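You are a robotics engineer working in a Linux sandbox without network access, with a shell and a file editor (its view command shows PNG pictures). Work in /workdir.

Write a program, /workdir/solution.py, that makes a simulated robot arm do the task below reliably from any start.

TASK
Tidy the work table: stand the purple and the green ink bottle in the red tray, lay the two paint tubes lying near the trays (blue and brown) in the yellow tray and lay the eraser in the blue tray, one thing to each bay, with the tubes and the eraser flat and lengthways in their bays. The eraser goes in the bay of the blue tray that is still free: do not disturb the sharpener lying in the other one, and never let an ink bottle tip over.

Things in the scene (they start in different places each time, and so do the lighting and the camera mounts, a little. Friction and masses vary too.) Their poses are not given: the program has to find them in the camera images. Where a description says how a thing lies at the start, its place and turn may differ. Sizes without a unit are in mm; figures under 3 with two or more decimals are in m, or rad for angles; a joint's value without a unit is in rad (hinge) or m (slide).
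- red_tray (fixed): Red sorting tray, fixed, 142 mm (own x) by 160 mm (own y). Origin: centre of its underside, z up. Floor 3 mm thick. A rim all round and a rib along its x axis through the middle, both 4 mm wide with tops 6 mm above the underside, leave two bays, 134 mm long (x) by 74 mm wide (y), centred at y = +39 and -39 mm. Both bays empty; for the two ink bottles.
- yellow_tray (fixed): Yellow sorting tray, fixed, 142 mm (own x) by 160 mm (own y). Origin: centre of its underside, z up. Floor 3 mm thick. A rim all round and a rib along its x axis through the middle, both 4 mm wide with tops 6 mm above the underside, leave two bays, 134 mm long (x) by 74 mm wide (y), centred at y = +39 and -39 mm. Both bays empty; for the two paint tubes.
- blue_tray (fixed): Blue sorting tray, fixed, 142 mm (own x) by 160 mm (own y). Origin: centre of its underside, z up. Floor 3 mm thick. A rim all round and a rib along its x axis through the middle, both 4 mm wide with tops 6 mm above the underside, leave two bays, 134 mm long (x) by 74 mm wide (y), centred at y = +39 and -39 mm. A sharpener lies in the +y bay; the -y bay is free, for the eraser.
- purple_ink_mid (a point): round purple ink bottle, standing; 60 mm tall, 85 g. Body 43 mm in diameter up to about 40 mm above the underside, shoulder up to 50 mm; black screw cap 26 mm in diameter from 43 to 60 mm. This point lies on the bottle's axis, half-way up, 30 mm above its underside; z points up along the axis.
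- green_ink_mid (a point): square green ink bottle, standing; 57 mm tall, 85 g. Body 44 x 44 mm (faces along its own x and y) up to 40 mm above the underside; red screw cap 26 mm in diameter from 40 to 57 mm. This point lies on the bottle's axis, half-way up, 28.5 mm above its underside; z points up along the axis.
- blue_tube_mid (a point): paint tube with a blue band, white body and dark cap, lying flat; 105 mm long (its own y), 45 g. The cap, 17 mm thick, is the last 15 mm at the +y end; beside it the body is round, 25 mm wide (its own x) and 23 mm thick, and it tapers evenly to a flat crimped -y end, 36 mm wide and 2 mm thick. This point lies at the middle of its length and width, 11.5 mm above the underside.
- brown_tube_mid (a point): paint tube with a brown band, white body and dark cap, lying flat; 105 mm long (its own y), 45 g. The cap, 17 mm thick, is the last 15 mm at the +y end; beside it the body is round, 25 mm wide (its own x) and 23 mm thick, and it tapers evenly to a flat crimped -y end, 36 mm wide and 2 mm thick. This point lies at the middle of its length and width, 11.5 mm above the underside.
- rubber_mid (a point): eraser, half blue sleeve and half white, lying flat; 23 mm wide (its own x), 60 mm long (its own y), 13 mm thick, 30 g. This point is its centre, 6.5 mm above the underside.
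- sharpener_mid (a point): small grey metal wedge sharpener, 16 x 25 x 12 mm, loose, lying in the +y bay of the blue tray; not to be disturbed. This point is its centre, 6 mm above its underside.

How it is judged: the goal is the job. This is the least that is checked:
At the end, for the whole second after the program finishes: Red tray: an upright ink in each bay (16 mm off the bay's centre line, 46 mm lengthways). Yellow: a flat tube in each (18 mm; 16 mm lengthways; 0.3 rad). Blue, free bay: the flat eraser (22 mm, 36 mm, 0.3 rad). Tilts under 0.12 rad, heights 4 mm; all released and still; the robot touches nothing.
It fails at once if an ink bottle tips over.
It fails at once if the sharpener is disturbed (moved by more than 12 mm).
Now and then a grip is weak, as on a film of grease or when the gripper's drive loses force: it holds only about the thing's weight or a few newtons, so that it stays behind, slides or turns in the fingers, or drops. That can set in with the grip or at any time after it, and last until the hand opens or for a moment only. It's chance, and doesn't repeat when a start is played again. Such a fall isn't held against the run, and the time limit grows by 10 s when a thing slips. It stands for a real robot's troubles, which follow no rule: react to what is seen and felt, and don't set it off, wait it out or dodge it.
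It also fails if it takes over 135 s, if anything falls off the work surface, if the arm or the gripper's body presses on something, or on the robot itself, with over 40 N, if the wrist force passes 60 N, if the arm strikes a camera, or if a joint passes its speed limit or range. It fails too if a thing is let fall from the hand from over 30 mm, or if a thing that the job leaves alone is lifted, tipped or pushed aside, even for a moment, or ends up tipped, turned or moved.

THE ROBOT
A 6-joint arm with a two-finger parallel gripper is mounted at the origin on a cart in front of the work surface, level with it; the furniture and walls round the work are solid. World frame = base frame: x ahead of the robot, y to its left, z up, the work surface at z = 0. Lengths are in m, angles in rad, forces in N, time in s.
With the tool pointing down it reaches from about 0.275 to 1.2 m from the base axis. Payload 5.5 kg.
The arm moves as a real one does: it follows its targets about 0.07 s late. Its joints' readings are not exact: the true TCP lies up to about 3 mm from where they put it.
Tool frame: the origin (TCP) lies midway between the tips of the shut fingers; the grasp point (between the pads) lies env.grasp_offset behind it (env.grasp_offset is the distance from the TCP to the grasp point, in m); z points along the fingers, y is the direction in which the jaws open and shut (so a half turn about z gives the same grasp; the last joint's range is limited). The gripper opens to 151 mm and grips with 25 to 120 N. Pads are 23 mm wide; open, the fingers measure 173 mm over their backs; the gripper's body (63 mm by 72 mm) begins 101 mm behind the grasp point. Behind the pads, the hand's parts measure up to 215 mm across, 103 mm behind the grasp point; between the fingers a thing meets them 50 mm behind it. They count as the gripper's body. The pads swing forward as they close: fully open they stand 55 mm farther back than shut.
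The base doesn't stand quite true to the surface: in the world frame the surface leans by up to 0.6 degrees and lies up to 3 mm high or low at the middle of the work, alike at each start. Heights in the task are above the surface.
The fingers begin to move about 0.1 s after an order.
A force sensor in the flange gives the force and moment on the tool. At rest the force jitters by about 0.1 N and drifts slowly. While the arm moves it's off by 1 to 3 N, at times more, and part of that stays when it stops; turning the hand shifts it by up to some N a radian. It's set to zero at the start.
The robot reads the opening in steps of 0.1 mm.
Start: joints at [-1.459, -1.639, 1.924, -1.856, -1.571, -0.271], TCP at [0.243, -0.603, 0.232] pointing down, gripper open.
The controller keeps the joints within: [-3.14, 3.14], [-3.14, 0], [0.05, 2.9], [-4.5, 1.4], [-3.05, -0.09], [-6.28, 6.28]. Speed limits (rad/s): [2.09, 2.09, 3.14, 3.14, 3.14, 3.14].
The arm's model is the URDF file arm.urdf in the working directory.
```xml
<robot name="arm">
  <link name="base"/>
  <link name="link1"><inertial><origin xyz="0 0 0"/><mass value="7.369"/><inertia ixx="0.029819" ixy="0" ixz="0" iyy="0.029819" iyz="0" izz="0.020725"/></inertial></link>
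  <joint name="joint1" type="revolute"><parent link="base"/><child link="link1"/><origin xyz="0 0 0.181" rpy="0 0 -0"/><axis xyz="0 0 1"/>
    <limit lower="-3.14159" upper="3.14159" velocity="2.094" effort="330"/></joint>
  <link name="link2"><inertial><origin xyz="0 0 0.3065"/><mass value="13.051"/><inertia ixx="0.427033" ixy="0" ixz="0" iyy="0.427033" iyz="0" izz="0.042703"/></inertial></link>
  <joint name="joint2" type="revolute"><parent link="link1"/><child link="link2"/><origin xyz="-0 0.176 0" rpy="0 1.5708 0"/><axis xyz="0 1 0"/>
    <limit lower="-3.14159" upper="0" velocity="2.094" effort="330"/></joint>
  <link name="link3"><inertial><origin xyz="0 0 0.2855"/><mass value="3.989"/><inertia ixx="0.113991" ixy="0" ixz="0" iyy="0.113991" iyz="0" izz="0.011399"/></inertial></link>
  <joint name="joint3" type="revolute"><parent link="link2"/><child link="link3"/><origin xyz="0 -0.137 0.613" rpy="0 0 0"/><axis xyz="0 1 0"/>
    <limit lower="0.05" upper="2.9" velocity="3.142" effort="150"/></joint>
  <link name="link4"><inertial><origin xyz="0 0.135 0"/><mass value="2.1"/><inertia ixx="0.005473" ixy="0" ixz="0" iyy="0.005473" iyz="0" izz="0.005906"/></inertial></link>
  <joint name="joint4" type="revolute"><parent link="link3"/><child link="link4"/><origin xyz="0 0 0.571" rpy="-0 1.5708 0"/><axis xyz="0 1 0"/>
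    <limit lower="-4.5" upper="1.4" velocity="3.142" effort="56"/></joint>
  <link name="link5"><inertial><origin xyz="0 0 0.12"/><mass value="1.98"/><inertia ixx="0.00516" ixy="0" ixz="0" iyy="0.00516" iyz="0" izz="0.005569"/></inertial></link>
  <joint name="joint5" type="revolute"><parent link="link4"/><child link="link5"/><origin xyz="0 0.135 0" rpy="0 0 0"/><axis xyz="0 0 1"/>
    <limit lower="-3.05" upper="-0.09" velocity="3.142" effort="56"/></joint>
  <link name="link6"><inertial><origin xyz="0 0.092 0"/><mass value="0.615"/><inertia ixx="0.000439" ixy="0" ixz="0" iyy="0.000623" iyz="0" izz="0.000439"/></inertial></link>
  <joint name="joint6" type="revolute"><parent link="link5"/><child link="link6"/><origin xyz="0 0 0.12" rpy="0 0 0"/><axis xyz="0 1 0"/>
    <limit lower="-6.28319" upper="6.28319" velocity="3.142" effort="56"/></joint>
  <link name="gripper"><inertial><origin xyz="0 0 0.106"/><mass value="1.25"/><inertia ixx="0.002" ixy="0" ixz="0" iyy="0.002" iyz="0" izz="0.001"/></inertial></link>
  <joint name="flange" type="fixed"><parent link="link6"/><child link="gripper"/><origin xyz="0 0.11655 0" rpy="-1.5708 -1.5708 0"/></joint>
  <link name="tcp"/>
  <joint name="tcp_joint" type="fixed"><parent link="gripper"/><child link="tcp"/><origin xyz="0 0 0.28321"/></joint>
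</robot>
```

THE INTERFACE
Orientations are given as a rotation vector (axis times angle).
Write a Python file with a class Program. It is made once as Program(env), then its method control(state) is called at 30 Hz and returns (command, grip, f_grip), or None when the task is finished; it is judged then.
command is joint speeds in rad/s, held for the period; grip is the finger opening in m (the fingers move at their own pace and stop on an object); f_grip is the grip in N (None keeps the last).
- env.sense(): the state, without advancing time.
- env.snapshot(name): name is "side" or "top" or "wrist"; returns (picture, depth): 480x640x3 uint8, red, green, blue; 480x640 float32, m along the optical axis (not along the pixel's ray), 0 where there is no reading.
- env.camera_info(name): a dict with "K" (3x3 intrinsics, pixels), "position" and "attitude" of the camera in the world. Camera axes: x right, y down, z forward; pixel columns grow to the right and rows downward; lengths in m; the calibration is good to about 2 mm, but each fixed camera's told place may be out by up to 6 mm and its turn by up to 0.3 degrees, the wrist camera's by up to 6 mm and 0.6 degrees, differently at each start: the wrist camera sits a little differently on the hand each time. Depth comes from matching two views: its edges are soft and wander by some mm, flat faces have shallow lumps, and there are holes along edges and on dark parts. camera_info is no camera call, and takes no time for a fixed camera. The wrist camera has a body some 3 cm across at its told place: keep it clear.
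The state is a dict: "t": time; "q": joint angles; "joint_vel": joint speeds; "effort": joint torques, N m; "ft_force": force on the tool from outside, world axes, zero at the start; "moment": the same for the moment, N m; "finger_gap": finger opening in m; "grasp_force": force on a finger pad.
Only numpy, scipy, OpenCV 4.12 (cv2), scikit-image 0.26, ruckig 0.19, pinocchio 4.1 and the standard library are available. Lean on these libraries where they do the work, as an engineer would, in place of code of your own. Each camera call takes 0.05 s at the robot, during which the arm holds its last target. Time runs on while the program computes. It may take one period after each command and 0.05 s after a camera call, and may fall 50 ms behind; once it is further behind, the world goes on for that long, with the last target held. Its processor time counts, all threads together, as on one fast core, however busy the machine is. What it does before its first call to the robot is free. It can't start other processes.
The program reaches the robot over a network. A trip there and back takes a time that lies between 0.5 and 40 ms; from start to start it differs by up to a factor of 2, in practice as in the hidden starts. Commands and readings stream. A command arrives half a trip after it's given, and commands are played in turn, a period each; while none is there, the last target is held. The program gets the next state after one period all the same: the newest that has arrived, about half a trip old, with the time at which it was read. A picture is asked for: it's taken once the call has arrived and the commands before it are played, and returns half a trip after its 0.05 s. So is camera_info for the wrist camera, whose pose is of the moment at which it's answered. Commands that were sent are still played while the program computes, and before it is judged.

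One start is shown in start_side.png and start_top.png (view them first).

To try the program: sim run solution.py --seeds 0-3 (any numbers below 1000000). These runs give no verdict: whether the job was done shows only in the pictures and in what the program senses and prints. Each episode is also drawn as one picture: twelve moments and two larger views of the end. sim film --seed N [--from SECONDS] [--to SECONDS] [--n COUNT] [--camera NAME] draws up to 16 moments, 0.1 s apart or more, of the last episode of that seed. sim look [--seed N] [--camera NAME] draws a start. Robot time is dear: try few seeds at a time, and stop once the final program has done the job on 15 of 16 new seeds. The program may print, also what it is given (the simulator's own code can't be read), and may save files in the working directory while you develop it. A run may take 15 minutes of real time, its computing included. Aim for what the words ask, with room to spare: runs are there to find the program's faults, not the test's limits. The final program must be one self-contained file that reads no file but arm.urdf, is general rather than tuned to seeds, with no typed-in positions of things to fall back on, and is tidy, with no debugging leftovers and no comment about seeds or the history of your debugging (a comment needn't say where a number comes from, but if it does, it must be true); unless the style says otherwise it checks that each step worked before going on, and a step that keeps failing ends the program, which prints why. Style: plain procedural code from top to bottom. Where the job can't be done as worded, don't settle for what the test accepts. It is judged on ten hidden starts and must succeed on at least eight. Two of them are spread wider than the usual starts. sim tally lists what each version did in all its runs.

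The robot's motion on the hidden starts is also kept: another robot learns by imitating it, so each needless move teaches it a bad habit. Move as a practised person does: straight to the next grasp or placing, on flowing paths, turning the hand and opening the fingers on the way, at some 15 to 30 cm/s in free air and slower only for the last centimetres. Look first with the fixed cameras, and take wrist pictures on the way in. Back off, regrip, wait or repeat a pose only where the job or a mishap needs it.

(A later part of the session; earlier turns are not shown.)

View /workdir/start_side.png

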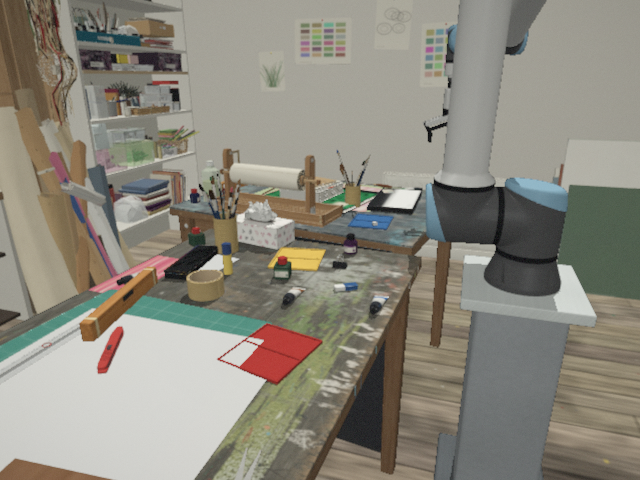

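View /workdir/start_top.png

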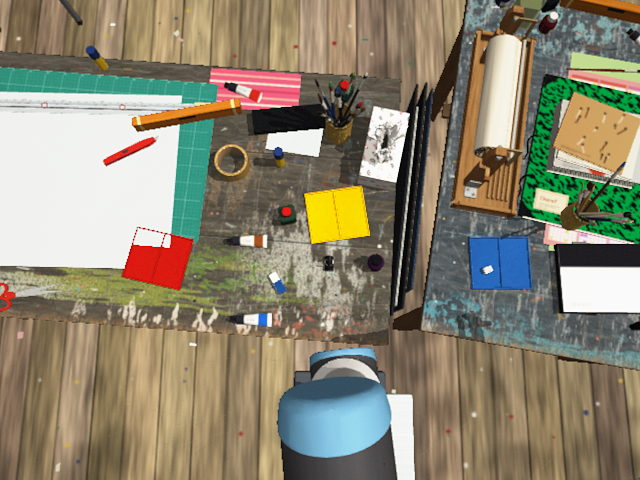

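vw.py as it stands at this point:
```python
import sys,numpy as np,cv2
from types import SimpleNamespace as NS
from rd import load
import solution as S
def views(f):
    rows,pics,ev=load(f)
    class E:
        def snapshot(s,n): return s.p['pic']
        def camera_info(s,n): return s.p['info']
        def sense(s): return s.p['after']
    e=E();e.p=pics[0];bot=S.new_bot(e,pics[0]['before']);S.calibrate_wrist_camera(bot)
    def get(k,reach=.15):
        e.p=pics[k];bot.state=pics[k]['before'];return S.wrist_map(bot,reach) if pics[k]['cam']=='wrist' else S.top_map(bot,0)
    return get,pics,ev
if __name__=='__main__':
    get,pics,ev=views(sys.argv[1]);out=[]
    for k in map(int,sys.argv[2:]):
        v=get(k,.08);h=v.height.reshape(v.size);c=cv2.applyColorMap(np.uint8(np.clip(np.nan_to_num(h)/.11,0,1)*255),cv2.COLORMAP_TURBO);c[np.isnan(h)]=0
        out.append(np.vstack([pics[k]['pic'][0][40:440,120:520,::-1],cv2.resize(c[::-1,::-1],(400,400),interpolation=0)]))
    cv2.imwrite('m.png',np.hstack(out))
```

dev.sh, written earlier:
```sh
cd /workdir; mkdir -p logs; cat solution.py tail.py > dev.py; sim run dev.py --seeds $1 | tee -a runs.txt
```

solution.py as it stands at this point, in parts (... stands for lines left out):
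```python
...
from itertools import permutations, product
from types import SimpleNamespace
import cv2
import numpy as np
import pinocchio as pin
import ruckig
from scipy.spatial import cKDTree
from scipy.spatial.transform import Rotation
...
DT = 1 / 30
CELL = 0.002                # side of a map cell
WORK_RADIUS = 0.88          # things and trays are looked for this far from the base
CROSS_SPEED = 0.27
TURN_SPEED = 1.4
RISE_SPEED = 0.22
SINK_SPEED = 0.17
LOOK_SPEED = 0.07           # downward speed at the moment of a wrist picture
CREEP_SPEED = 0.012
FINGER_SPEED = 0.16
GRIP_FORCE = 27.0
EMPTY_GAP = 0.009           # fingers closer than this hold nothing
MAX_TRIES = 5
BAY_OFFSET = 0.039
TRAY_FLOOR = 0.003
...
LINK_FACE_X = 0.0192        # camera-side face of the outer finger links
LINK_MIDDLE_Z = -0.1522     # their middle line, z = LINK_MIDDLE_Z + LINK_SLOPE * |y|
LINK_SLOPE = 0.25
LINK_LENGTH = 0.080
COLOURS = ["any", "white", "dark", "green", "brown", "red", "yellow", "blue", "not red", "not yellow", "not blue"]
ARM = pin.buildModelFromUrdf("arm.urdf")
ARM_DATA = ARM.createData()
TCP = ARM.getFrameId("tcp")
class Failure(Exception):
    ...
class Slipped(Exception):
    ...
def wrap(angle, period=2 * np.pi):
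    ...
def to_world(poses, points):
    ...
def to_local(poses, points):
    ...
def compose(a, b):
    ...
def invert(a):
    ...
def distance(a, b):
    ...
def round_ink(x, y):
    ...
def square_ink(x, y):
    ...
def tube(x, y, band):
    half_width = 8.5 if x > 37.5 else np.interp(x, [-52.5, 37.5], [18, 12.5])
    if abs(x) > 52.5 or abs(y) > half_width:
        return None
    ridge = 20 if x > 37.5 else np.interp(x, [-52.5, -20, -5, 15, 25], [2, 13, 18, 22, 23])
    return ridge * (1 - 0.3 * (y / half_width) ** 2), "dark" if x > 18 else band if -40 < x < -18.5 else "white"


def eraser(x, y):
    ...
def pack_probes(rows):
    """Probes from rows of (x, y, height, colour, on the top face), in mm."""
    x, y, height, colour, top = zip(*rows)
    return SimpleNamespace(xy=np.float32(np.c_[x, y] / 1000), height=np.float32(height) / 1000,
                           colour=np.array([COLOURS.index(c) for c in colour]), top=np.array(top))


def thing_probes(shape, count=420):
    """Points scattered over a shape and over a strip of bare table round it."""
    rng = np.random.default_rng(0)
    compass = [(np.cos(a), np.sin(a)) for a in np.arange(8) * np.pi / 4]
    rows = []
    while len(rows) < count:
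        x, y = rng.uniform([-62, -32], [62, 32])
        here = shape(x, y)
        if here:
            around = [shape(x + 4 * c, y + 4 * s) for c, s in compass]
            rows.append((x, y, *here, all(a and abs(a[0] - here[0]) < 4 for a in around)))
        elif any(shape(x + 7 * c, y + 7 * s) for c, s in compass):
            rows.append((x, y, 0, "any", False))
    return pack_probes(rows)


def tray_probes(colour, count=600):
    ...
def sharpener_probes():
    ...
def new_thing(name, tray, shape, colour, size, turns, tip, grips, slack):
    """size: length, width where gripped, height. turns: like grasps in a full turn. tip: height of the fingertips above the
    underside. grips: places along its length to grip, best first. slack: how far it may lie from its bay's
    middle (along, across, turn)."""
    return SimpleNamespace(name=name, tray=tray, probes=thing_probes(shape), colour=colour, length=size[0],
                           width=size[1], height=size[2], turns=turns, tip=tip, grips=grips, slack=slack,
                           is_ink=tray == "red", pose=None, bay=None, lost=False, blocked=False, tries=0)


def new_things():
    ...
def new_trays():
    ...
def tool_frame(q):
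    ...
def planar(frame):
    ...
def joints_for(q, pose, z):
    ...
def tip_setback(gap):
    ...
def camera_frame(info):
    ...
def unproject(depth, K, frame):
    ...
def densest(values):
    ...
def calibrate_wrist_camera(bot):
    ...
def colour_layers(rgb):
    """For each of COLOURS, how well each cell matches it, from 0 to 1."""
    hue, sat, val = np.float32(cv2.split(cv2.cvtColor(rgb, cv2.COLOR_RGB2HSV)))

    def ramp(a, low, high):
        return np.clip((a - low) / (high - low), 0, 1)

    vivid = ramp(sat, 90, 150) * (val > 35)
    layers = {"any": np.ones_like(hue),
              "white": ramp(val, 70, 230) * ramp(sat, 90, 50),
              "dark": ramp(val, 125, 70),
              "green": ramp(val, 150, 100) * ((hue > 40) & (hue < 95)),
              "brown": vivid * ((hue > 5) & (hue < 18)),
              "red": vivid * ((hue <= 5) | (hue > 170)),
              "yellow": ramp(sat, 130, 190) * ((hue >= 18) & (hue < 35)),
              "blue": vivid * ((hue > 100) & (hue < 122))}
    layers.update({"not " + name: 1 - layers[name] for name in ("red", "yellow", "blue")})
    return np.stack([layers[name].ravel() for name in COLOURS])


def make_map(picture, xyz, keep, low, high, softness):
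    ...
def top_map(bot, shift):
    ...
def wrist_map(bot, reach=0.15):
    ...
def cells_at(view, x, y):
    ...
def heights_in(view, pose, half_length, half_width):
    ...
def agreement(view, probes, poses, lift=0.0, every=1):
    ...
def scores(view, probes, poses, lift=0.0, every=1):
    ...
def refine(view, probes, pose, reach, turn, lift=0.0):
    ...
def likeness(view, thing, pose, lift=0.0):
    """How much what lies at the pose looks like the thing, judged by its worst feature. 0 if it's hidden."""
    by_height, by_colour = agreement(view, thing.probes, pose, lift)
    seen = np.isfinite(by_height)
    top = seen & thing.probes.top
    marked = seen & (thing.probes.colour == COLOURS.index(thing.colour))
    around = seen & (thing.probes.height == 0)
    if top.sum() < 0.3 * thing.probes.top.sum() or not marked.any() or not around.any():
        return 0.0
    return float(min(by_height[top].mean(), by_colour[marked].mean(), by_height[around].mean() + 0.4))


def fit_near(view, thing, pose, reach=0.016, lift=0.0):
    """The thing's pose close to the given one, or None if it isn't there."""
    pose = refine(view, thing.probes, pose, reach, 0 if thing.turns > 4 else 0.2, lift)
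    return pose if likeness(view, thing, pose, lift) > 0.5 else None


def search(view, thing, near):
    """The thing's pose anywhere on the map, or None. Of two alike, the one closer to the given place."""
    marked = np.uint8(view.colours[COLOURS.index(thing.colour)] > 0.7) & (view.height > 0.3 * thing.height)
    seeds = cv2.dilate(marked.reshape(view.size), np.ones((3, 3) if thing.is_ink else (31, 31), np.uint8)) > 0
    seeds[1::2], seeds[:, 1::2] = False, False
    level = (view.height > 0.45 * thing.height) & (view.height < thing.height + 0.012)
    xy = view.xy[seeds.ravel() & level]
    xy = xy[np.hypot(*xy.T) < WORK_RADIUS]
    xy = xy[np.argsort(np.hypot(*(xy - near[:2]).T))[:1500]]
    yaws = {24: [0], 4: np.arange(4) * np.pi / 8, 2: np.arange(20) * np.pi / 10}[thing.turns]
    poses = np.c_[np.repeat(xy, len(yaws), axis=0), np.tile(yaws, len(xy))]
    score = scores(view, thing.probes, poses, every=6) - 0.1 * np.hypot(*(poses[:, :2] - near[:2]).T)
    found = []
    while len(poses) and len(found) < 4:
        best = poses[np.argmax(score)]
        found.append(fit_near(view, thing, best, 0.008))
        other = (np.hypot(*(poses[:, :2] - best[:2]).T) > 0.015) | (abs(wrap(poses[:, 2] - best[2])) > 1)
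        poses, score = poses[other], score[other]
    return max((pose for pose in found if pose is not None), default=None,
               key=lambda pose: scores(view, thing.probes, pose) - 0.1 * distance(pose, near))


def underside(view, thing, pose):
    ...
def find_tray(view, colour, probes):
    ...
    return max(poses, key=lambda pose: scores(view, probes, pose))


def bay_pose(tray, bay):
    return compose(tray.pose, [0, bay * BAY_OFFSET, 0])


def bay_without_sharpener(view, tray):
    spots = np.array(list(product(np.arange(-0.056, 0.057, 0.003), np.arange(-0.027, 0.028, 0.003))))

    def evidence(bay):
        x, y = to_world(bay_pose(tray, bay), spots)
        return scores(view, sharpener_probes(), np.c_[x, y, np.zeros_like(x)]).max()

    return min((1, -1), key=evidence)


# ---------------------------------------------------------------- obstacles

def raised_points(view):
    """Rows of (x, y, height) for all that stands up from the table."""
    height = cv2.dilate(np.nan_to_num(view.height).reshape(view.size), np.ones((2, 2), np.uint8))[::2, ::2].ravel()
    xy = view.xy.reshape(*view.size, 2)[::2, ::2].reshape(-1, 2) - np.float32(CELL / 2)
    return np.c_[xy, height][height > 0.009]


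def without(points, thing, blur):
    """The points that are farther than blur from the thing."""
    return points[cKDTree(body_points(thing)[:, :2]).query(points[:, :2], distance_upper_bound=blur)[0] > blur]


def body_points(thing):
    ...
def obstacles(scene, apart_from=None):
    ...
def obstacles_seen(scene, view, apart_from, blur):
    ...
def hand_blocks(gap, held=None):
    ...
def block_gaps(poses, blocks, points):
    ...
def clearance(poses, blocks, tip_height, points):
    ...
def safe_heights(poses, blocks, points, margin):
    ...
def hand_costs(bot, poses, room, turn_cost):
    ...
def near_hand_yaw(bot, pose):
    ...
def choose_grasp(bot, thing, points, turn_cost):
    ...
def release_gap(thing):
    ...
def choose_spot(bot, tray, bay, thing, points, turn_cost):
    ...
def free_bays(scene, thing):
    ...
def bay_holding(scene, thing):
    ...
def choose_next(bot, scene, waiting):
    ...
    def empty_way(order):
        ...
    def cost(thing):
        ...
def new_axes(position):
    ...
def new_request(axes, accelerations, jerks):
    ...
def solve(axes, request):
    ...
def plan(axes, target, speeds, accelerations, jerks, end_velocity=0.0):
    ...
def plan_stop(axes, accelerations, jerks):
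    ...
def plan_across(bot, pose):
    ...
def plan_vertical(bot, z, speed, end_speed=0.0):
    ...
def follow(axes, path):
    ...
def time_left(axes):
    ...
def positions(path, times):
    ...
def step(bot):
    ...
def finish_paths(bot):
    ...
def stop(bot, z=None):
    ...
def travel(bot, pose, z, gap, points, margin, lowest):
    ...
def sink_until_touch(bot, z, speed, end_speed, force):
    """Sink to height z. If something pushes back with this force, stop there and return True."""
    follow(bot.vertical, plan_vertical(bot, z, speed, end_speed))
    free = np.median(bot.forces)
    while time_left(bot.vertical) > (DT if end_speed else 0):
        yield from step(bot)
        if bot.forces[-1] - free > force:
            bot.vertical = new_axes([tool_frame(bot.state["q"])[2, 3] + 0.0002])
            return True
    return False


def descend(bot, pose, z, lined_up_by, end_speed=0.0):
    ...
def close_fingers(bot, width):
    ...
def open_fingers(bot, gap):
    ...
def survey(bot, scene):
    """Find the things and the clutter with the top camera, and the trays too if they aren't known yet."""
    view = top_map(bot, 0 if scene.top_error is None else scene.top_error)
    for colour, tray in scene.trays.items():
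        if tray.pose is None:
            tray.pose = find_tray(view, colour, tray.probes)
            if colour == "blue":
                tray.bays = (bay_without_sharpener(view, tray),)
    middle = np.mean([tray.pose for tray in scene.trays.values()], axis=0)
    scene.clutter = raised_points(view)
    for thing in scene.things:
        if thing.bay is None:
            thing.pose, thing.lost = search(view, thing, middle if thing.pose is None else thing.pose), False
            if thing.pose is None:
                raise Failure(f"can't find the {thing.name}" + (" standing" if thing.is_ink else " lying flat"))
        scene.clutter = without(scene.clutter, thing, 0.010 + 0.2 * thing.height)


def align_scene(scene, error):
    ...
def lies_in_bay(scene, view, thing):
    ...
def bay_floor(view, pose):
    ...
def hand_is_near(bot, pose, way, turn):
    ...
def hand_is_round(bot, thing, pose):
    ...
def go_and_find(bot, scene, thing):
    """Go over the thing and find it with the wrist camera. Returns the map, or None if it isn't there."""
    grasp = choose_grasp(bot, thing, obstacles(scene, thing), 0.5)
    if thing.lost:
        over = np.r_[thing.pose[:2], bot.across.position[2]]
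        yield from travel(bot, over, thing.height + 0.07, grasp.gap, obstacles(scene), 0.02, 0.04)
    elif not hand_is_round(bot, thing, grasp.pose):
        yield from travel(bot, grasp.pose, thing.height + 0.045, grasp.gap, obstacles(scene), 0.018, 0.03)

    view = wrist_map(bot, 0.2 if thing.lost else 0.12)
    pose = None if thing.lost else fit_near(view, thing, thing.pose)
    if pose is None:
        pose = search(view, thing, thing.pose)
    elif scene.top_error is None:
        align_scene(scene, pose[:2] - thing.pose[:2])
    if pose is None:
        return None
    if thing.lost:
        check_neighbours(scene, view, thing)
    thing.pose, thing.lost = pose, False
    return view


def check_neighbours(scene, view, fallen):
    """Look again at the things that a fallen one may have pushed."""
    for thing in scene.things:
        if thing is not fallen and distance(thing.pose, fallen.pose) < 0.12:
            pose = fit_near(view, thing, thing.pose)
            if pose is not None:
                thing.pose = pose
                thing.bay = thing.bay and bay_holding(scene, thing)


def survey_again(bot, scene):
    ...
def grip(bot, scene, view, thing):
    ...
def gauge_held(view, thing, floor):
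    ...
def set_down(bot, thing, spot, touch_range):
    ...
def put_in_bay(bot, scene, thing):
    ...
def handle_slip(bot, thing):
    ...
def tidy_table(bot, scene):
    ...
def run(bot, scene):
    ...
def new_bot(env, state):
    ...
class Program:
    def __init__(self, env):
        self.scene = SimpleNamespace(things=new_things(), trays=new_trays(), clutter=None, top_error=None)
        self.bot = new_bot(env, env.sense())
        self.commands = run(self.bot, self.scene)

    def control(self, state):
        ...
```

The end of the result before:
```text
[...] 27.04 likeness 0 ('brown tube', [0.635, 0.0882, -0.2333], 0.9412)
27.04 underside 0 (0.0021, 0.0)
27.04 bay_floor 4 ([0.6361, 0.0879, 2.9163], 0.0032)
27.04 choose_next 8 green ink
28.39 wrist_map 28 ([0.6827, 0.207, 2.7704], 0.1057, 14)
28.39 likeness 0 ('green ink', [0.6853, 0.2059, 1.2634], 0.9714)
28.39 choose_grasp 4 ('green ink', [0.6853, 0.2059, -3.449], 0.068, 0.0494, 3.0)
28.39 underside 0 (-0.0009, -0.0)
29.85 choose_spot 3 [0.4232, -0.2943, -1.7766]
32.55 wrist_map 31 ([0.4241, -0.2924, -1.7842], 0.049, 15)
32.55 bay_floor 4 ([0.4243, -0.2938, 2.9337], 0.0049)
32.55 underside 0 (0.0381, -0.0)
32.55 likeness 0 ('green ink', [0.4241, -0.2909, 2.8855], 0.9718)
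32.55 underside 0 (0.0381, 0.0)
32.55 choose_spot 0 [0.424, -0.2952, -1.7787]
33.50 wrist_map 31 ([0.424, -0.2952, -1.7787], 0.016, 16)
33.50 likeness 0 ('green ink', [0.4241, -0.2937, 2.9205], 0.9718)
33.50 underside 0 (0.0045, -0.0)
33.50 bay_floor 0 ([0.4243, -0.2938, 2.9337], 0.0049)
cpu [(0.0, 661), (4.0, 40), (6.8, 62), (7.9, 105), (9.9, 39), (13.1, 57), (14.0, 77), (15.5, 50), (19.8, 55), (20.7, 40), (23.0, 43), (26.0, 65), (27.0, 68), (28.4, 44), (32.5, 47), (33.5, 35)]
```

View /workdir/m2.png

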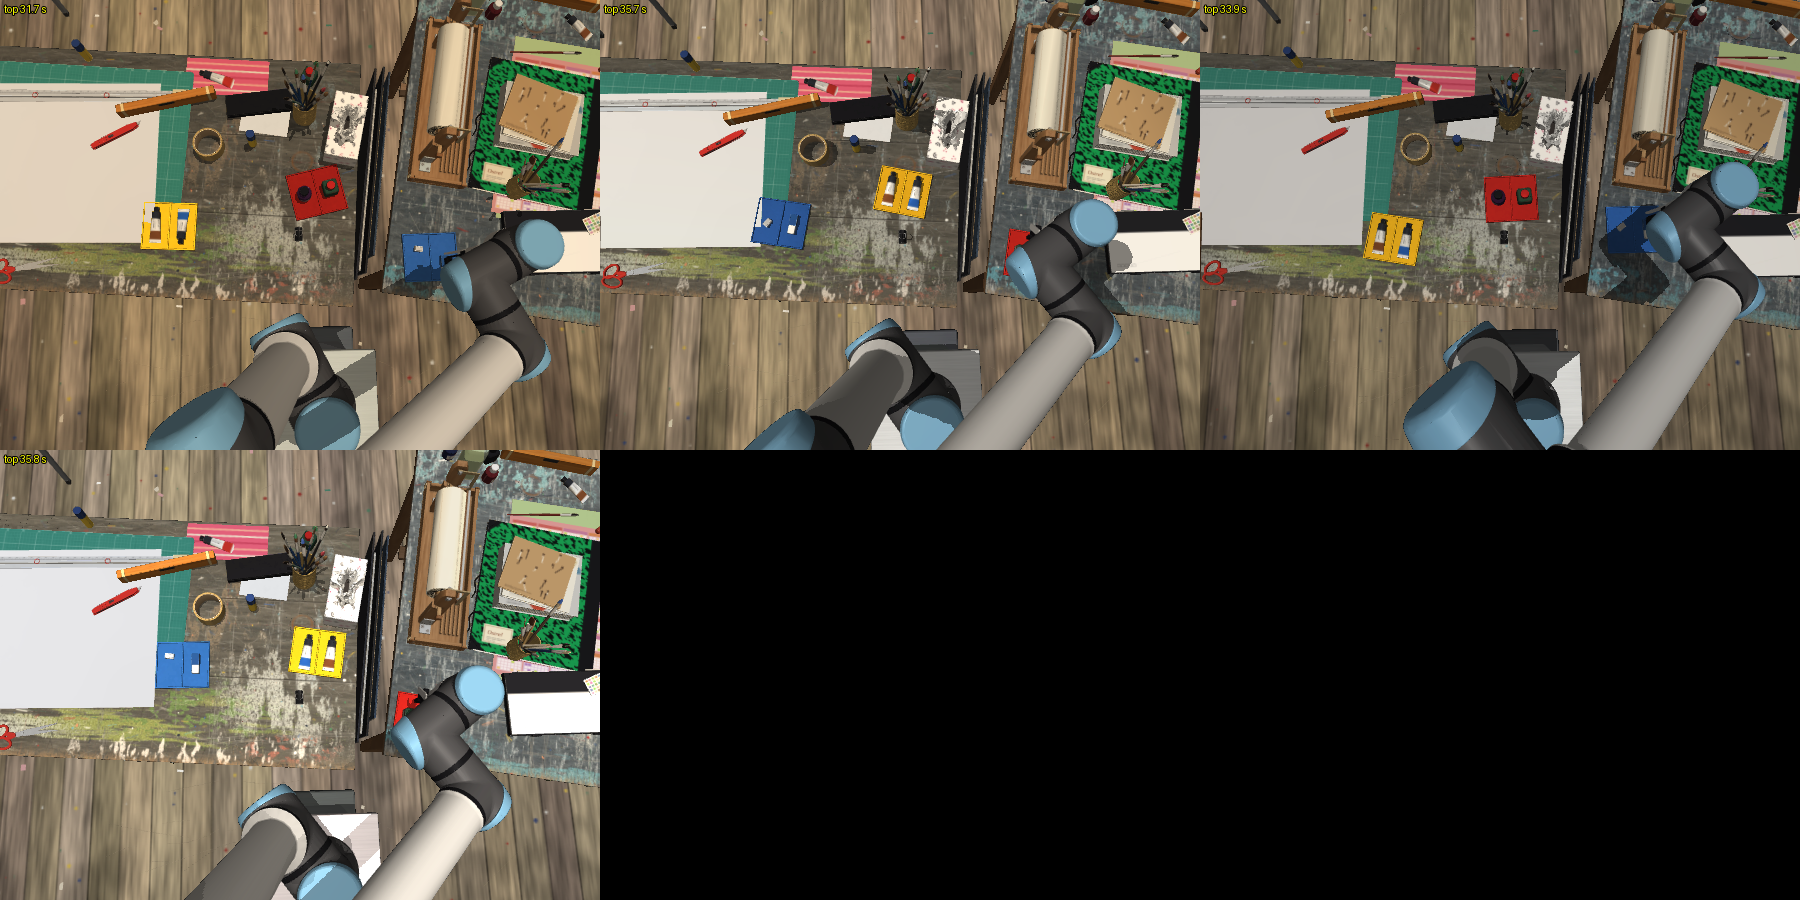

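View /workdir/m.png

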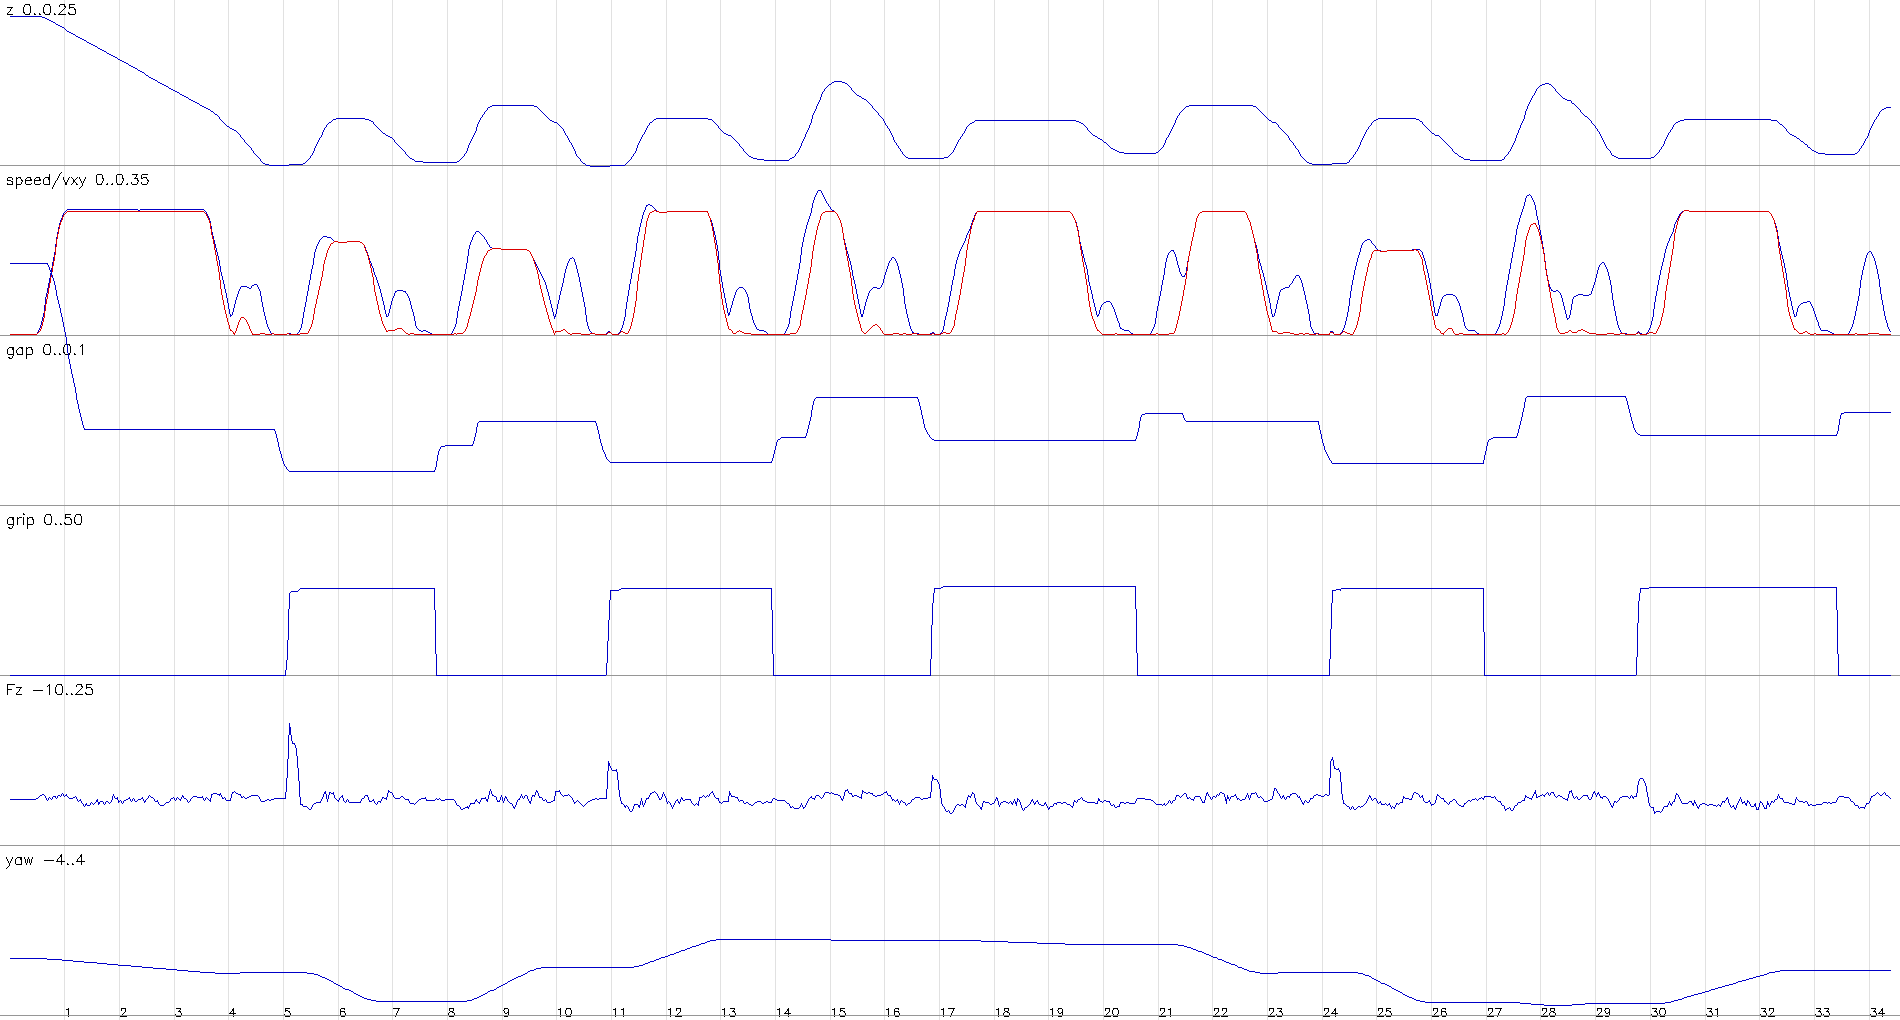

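```bash
cd /workdir; python vw.py logs/18414004_1544 2 9 10 14 15; python - <<'E'
from vw import *
get,pics,ev=views('logs/18414004_1544')
T=S.new_things()
for k,th,pose in((10,T[2],[0.513, 0.398, 3.0857]),(14,T[4],[0.4178, 0.0937, 4.6084])):
    v=get(k);h,c=S.agreement(v,th.probes,np.array(pose));ok=np.isfinite(h)
    print(h[ok&th.probes.top].mean(),c[ok&(th.probes.colour==7)].mean(),h[ok&(th.probes.height==0)].mean())
    hsv=cv2.cvtColor(pics[k]['pic'][0],cv2.COLOR_RGB2HSV);print(hsv[170:300:6,330].T)
v=get(15);p=S.raised_points(v);p=p[np.hypot(p[:,0]-.41,p[:,1]+.36)<.06];T[4].pose=np.array([0.41, -0.36, 3.1557]);print(S.without(p,T[4],.012))
v=get(1);p=S.raised_points(v);print(p[np.hypot(p[:,0]-.41,p[:,1]+.37)<.05])
E
```

View /workdir/m.png

```text
0.9990644 0.535621 0.9755941
[[ 26 113 113 113 113 111 111 110  27  25  25  28  25  25  26  28  24  21
   11  20  15  19]
 [ 14 117 123 126 132 133 130 138  10  11  12  12  13  13  15  13  43  51
   82 134 100  87]
 [253 207 209 202 207 211 214 214 254 253 252 252 252 252 251 252 165 169
   50  40  46  47]]
1.0 0.79178923 0.96417177
[[ 28  26  29  27  28   0  30  30  30   0  30 108 107 108 109 107 109  30
   30  29  25  26]
 [ 37  31  28  28  36   0   1   1   1   0   4 149 156 133 123 137 143  37
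   36  44  45  45]
 [229 235 239 235 227 255 255 255 255 255 247 211 212 142 120 119 118 146
  142 123  73  80]]
[]
[[ 0.38000003 -0.35999998  0.00928724]
 [ 0.388      -0.38799998  0.00904213]
 [ 0.388      -0.38        0.00936012]
 [ 0.40800002 -0.38799998  0.00915797]
 [ 0.42000002 -0.376       0.00945925]
 [ 0.42000002 -0.37199998  0.00943437]
 [ 0.428      -0.376       0.00937542]
 [ 0.428      -0.37199998  0.00951922]
 [ 0.432      -0.38        0.01023472]
 [ 0.432      -0.376       0.01080163]
 [ 0.432      -0.37199998  0.01083051]
 [ 0.432      -0.368       0.01005859]
 [ 0.43600002 -0.376       0.01185435]
 [ 0.43600002 -0.37199998  0.01185355]
 [ 0.43600002 -0.368       0.01237945]
 [ 0.43600002 -0.364       0.01098178]
 [ 0.43600002 -0.35599998  0.00932101]
 [ 0.44000003 -0.376       0.01111849]
 [ 0.44000003 -0.37199998  0.01222213]
 [ 0.44000003 -0.368       0.01210623]
 [ 0.44000003 -0.364       0.01001487]
 [ 0.444      -0.38799998  0.01010413]
 [ 0.444      -0.38399997  0.00900426]
 [ 0.444      -0.37199998  0.01280259]
 [ 0.444      -0.368       0.01199727]
 [ 0.444      -0.364       0.01057132]
 [ 0.448      -0.392       0.00948584]
 [ 0.448      -0.38799998  0.01059467]
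 [ 0.448      -0.38399997  0.00997672]
 [ 0.448      -0.38        0.00936703]
 [ 0.448      -0.368       0.01086974]
 [ 0.448      -0.364       0.01022298]
 [ 0.45200002 -0.38799998  0.00994473]
 [ 0.45200002 -0.38399997  0.00943705]
 [ 0.45200002 -0.38        0.00932738]
 [ 0.45200002 -0.376       0.01012501]
 [ 0.45200002 -0.37199998  0.00924777]
 [ 0.45200002 -0.368       0.00925087]
 [ 0.456      -0.38        0.0093727 ]
 [ 0.456      -0.376       0.01051899]]
```

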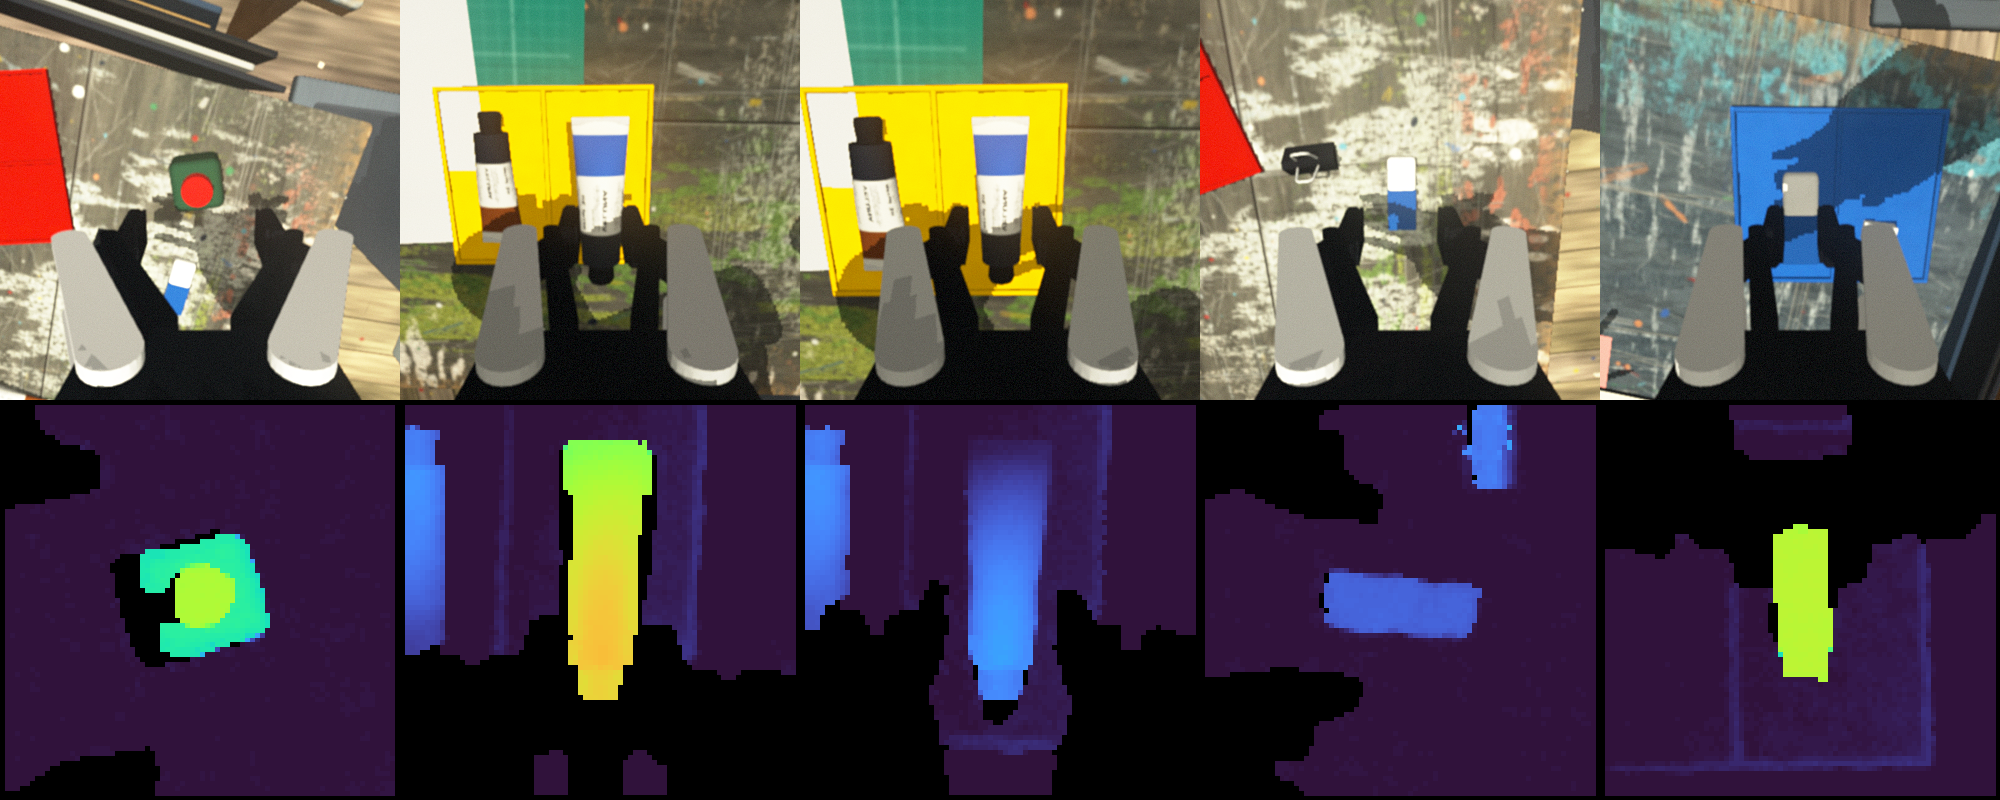

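```bash
cd /workdir; python - <<'E'
s=open('solution.py').read()
def rep(a,b):
    global s
    assert s.count(a)==1,a
    s=s.replace(a,b)
def between(a,b,new):
    global s
    i=s.index(a);j=s.index(b,i);s=s[:i]+new+s[j:]
rep('ramp(sat, 90, 150) * (val > 35)','ramp(sat, 70, 120) * (val > 25)')
rep('((hue > 5) & (hue < 18))','((hue > 3) & (hue < 18))')
rep('by_colour[marked].mean(), by_height','by_colour[marked].mean() + 0.2, by_height')
rep('ridge = 20 if x > 37.5 else np.interp(x, [-52.5, -20, -5, 15, 25], [2, 13, 18, 22, 23])','ridge = 19 if x > 37.5 else np.interp(x, [-52.5, -20, -5, 15, 25], [1, 12, 17, 21, 22])')
rep('rows.append((x, y, 0, "any", False))','rows.append((x, y, 0, surround, False))')
rep('def thing_probes(shape, count=420):','def thing_probes(shape, surround, count=420):')
rep('''    return SimpleNamespace(name=name, tray=tray, probes=thing_probes(shape), colour=colour, length=size[0],
                           width''','''    probes = thing_probes(shape, "not blue" if colour == "blue" else "any")
    return SimpleNamespace(name=name, tray=tray, probes=probes, colour=colour, length=size[0],
                           width''')
rep('''def search(view, thing, near):
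    """The thing's pose anywhere on the map, or None. Of two alike, the one closer to the given place."""''','''def search(view, thing, near, others):
    """The thing's pose anywhere on the map but on the others, or None. Of two alike, the one closer to near."""''')
rep('''    xy = xy[np.argsort(''','''    for other in others:
        if other is not thing and other.pose is not None and not other.lost:
            xy = without(xy, other, 0.004)
    xy = xy[np.argsort(''')
rep('search(view, thing, middle if thing.pose is None else thing.pose), False','search(view, thing, near, scene.things), False')
rep('''            thing.pose, thing.lost = search(view, thing, near''','''            near = middle if thing.pose is None else thing.pose
            thing.pose, thing.lost = search(view, thing, near''')
rep('search(view, thing, thing.pose)','search(view, thing, thing.pose, scene.things)')
between('def bay_without_sharpener','# ---------------------------------------------------------------- obstacles','''def find_sharpener(view, tray):
    """The sharpener's place in the tray, as a pose in the tray's frame."""
    spots = np.array(list(product(np.arange(-0.057, 0.058, 0.003), np.arange(-0.066, 0.067, 0.003), [0])))
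    x, y = to_world(tray.pose, spots)
    return spots[np.argmax(scores(view, sharpener_probes(), np.c_[x, y, spots[:, 2]]))]


''')
between('''            if colour == "blue":
                tray.bays''','    for thing in scene.things:\n        if thing.bay is None:','''    blue = scene.trays["blue"]
    if scene.sharpener is None:
        scene.sharpener = find_sharpener(view, blue)
        blue.bays = (-1 if scene.sharpener[1] > 0 else 1,)
    middle = np.mean([tray.pose for tray in scene.trays.values()], axis=0)
    scene.clutter = clutter_points(view, scene.trays.values(), compose(blue.pose, scene.sharpener))
''')
rep('def without(points','''def clutter_points(view, trays, sharpener):
    """The raised points of a top map. In the trays low ones are lumps in the depth, so the sharpener is drawn in."""
    points = raised_points(view)
    for tray in trays:
        x, y = to_local(tray.pose, points)
        points = points[(abs(x) > 0.078) | (abs(y) > 0.087) | (points[:, 2] > 0.02)]
    round_sharpener = np.array(list(product(np.linspace(-0.012, 0.012, 5), repeat=2)))
    return np.vstack([points, np.c_[(*to_world(sharpener, round_sharpener), np.full(25, 0.015))]])


def without(points''')
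rep('clutter=None, top_error=None)','sharpener=None, clutter=None,\n                                     top_error=None)')
rep('''    """Sink to height z. If something pushes back with this force, stop there and return True."""''','''    """Sink to height z. If something pushes back with this force, stop there and return True. A move that ends
    at rest returns just ahead of its end, as the fingers take that long to answer."""''')
rep('(DT if end_speed else 0)','(DT if end_speed else 0.08)')
open('solution.py','w').write(s)
E
python t_top.py 'data/p*.pkl' | cut -c1-140;  bash dev.sh 5-10
```

```text
data/p0.pkl 0.81 [  81.952   -7.71  -221.712] [(0.95, 0.84), (0.79, 0.79), (0.97, 0.92), (0.95, 0.92), (0.9, 0.88)] [0.92, 0.88, 0.93]
data/p1.pkl 0.7 [  83.066   -6.88  -223.753] [(0.93, 0.83), (0.76, 0.74), (0.89, 0.89), (0.87, 0.88), (0.99, 0.86)] [0.93, 0.92, 0.89]
data/p10.pkl 0.7 [  82.386   -2.235 -226.218] [(0.78, 0.76), (0.69, 0.7), (1.0, 0.9), (0.88, 0.89), (0.88, 0.88)] [0.9, 0.88, 0.91]
data/p11.pkl 0.65 [  83.586   -7.822 -225.188] [(0.81, 0.76), (0.83, 0.79), (0.96, 0.91), (0.99, 0.92), (0.95, 0.91)] [0.92, 0.89, 0.9]
data/p2.pkl 0.68 [  78.396   -6.029 -220.979] [(0.85, 0.79), (0.68, 0.75), (0.95, 0.9), (0.99, 0.93), (0.91, 0.89)] [0.91, 0.92, 0.92]
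data/p3.pkl 0.75 [  80.895   -1.865 -222.256] [(0.78, 0.81), (0.78, 0.79), (0.92, 0.9), (0.93, 0.91), (0.99, 0.91)] [0.9, 0.87, 0.93]
data/p4.pkl 0.69 [  77.745   -6.13  -227.816] [(0.85, 0.82), (0.77, 0.75), (0.94, 0.9), (0.96, 0.93), (0.96, 0.93)] [0.93, 0.9, 0.96]
data/p5.pkl 0.8 [  74.647   -7.38  -225.636] [(0.9, 0.82), (0.78, 0.77), (0.97, 0.91), (1.0, 0.9), (0.84, 0.87)] [0.92, 0.94, 0.96]
data/p6.pkl 0.84 [  78.596   -7.674 -218.981] [(0.87, 0.84), (0.81, 0.76), (0.94, 0.9), (1.0, 0.91), (0.96, 0.89)] [0.94, 0.93, 0.81]
data/p7.pkl 0.77 [  78.421   -4.503 -221.737] [(0.87, 0.82), (0.7, 0.75), (0.98, 0.91), (0.97, 0.9), (0.93, 0.89)] [0.9, 0.9, 0.92]
data/p8.pkl 0.8 [  80.5     -4.139 -222.321] [(0.82, 0.81), (0.74, 0.77), (0.99, 0.92), (0.93, 0.91), (0.97, 0.89)] [0.91, 0.9, 0.91]
data/p9.pkl 0.8 [  79.306   -8.518 -222.12 ] [(0.59, 0.7), (0.72, 0.74), (0.94, 0.91), (0.93, 0.91), (0.91, 0.9)] [0.9, 0.88, 0.91]
seed 5: ran (35.06 s, 0.55 s of it while the program computed)
  peaks (forces smoothed over 0.04 s; joint_speed as a share of its limit): {'wrist_N': 14.9, 'joint_speed': 0.43}
  printed:
    /workdir/logs/18617444_1719
    all five things are in their bays
seed 6: ran (33.64 s, 0.41 s of it while the program computed)
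  peaks (forces smoothed over 0.04 s; joint_speed as a share of its limit): {'wrist_N': 12.15, 'joint_speed': 0.48}
  printed:
    /workdir/logs/18617417_1721
    all five things are in their bays
seed 7: ran (32.73 s, 0.37 s of it while the program computed)
  peaks (forces smoothed over 0.04 s; joint_speed as a share of its limit): {'wrist_N': 12.68, 'joint_speed': 0.34}
  printed:
    /workdir/logs/18617539_1722
    all five things are in their bays
seed 8: ran (35.01 s, 0.49 s of it while the program computed)
  peaks (forces smoothed over 0.04 s; joint_speed as a share of its limit): {'wrist_N': 14.93, 'joint_speed': 0.41}
  printed:
    /workdir/logs/18617509_1723
    all five things are in their bays
seed 9: ran (34.43 s, 0.38 s of it while the program computed)
  peaks (forces smoothed over 0.04 s; joint_speed as a share of its limit): {'wrist_N': 13.33, 'joint_speed': 0.53}
  printed:
    /workdir/logs/18694377_1754
    all five things are in their bays
seed 10: ran (33.65 s, 0.32 s of it while the program computed)
  peaks (forces smoothed over 0.04 s; joint_speed as a share of its limit): {'wrist_N': 15.88, 'joint_speed': 0.56}
  printed:
    /workdir/logs/18696822_1762
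    all five things are in their bays
seed 5 drawn, picture: /workdir/pics/film_24_5.png
seed 6 drawn, picture: /workdir/pics/film_24_6.png
seed 7 drawn, picture: /workdir/pics/film_24_7.png
seed 8 drawn, picture: /workdir/pics/film_24_8.png
seed 9 drawn, picture: /workdir/pics/film_24_9.png
seed 10 drawn, picture: /workdir/pics/film_24_10.png
6 run
```

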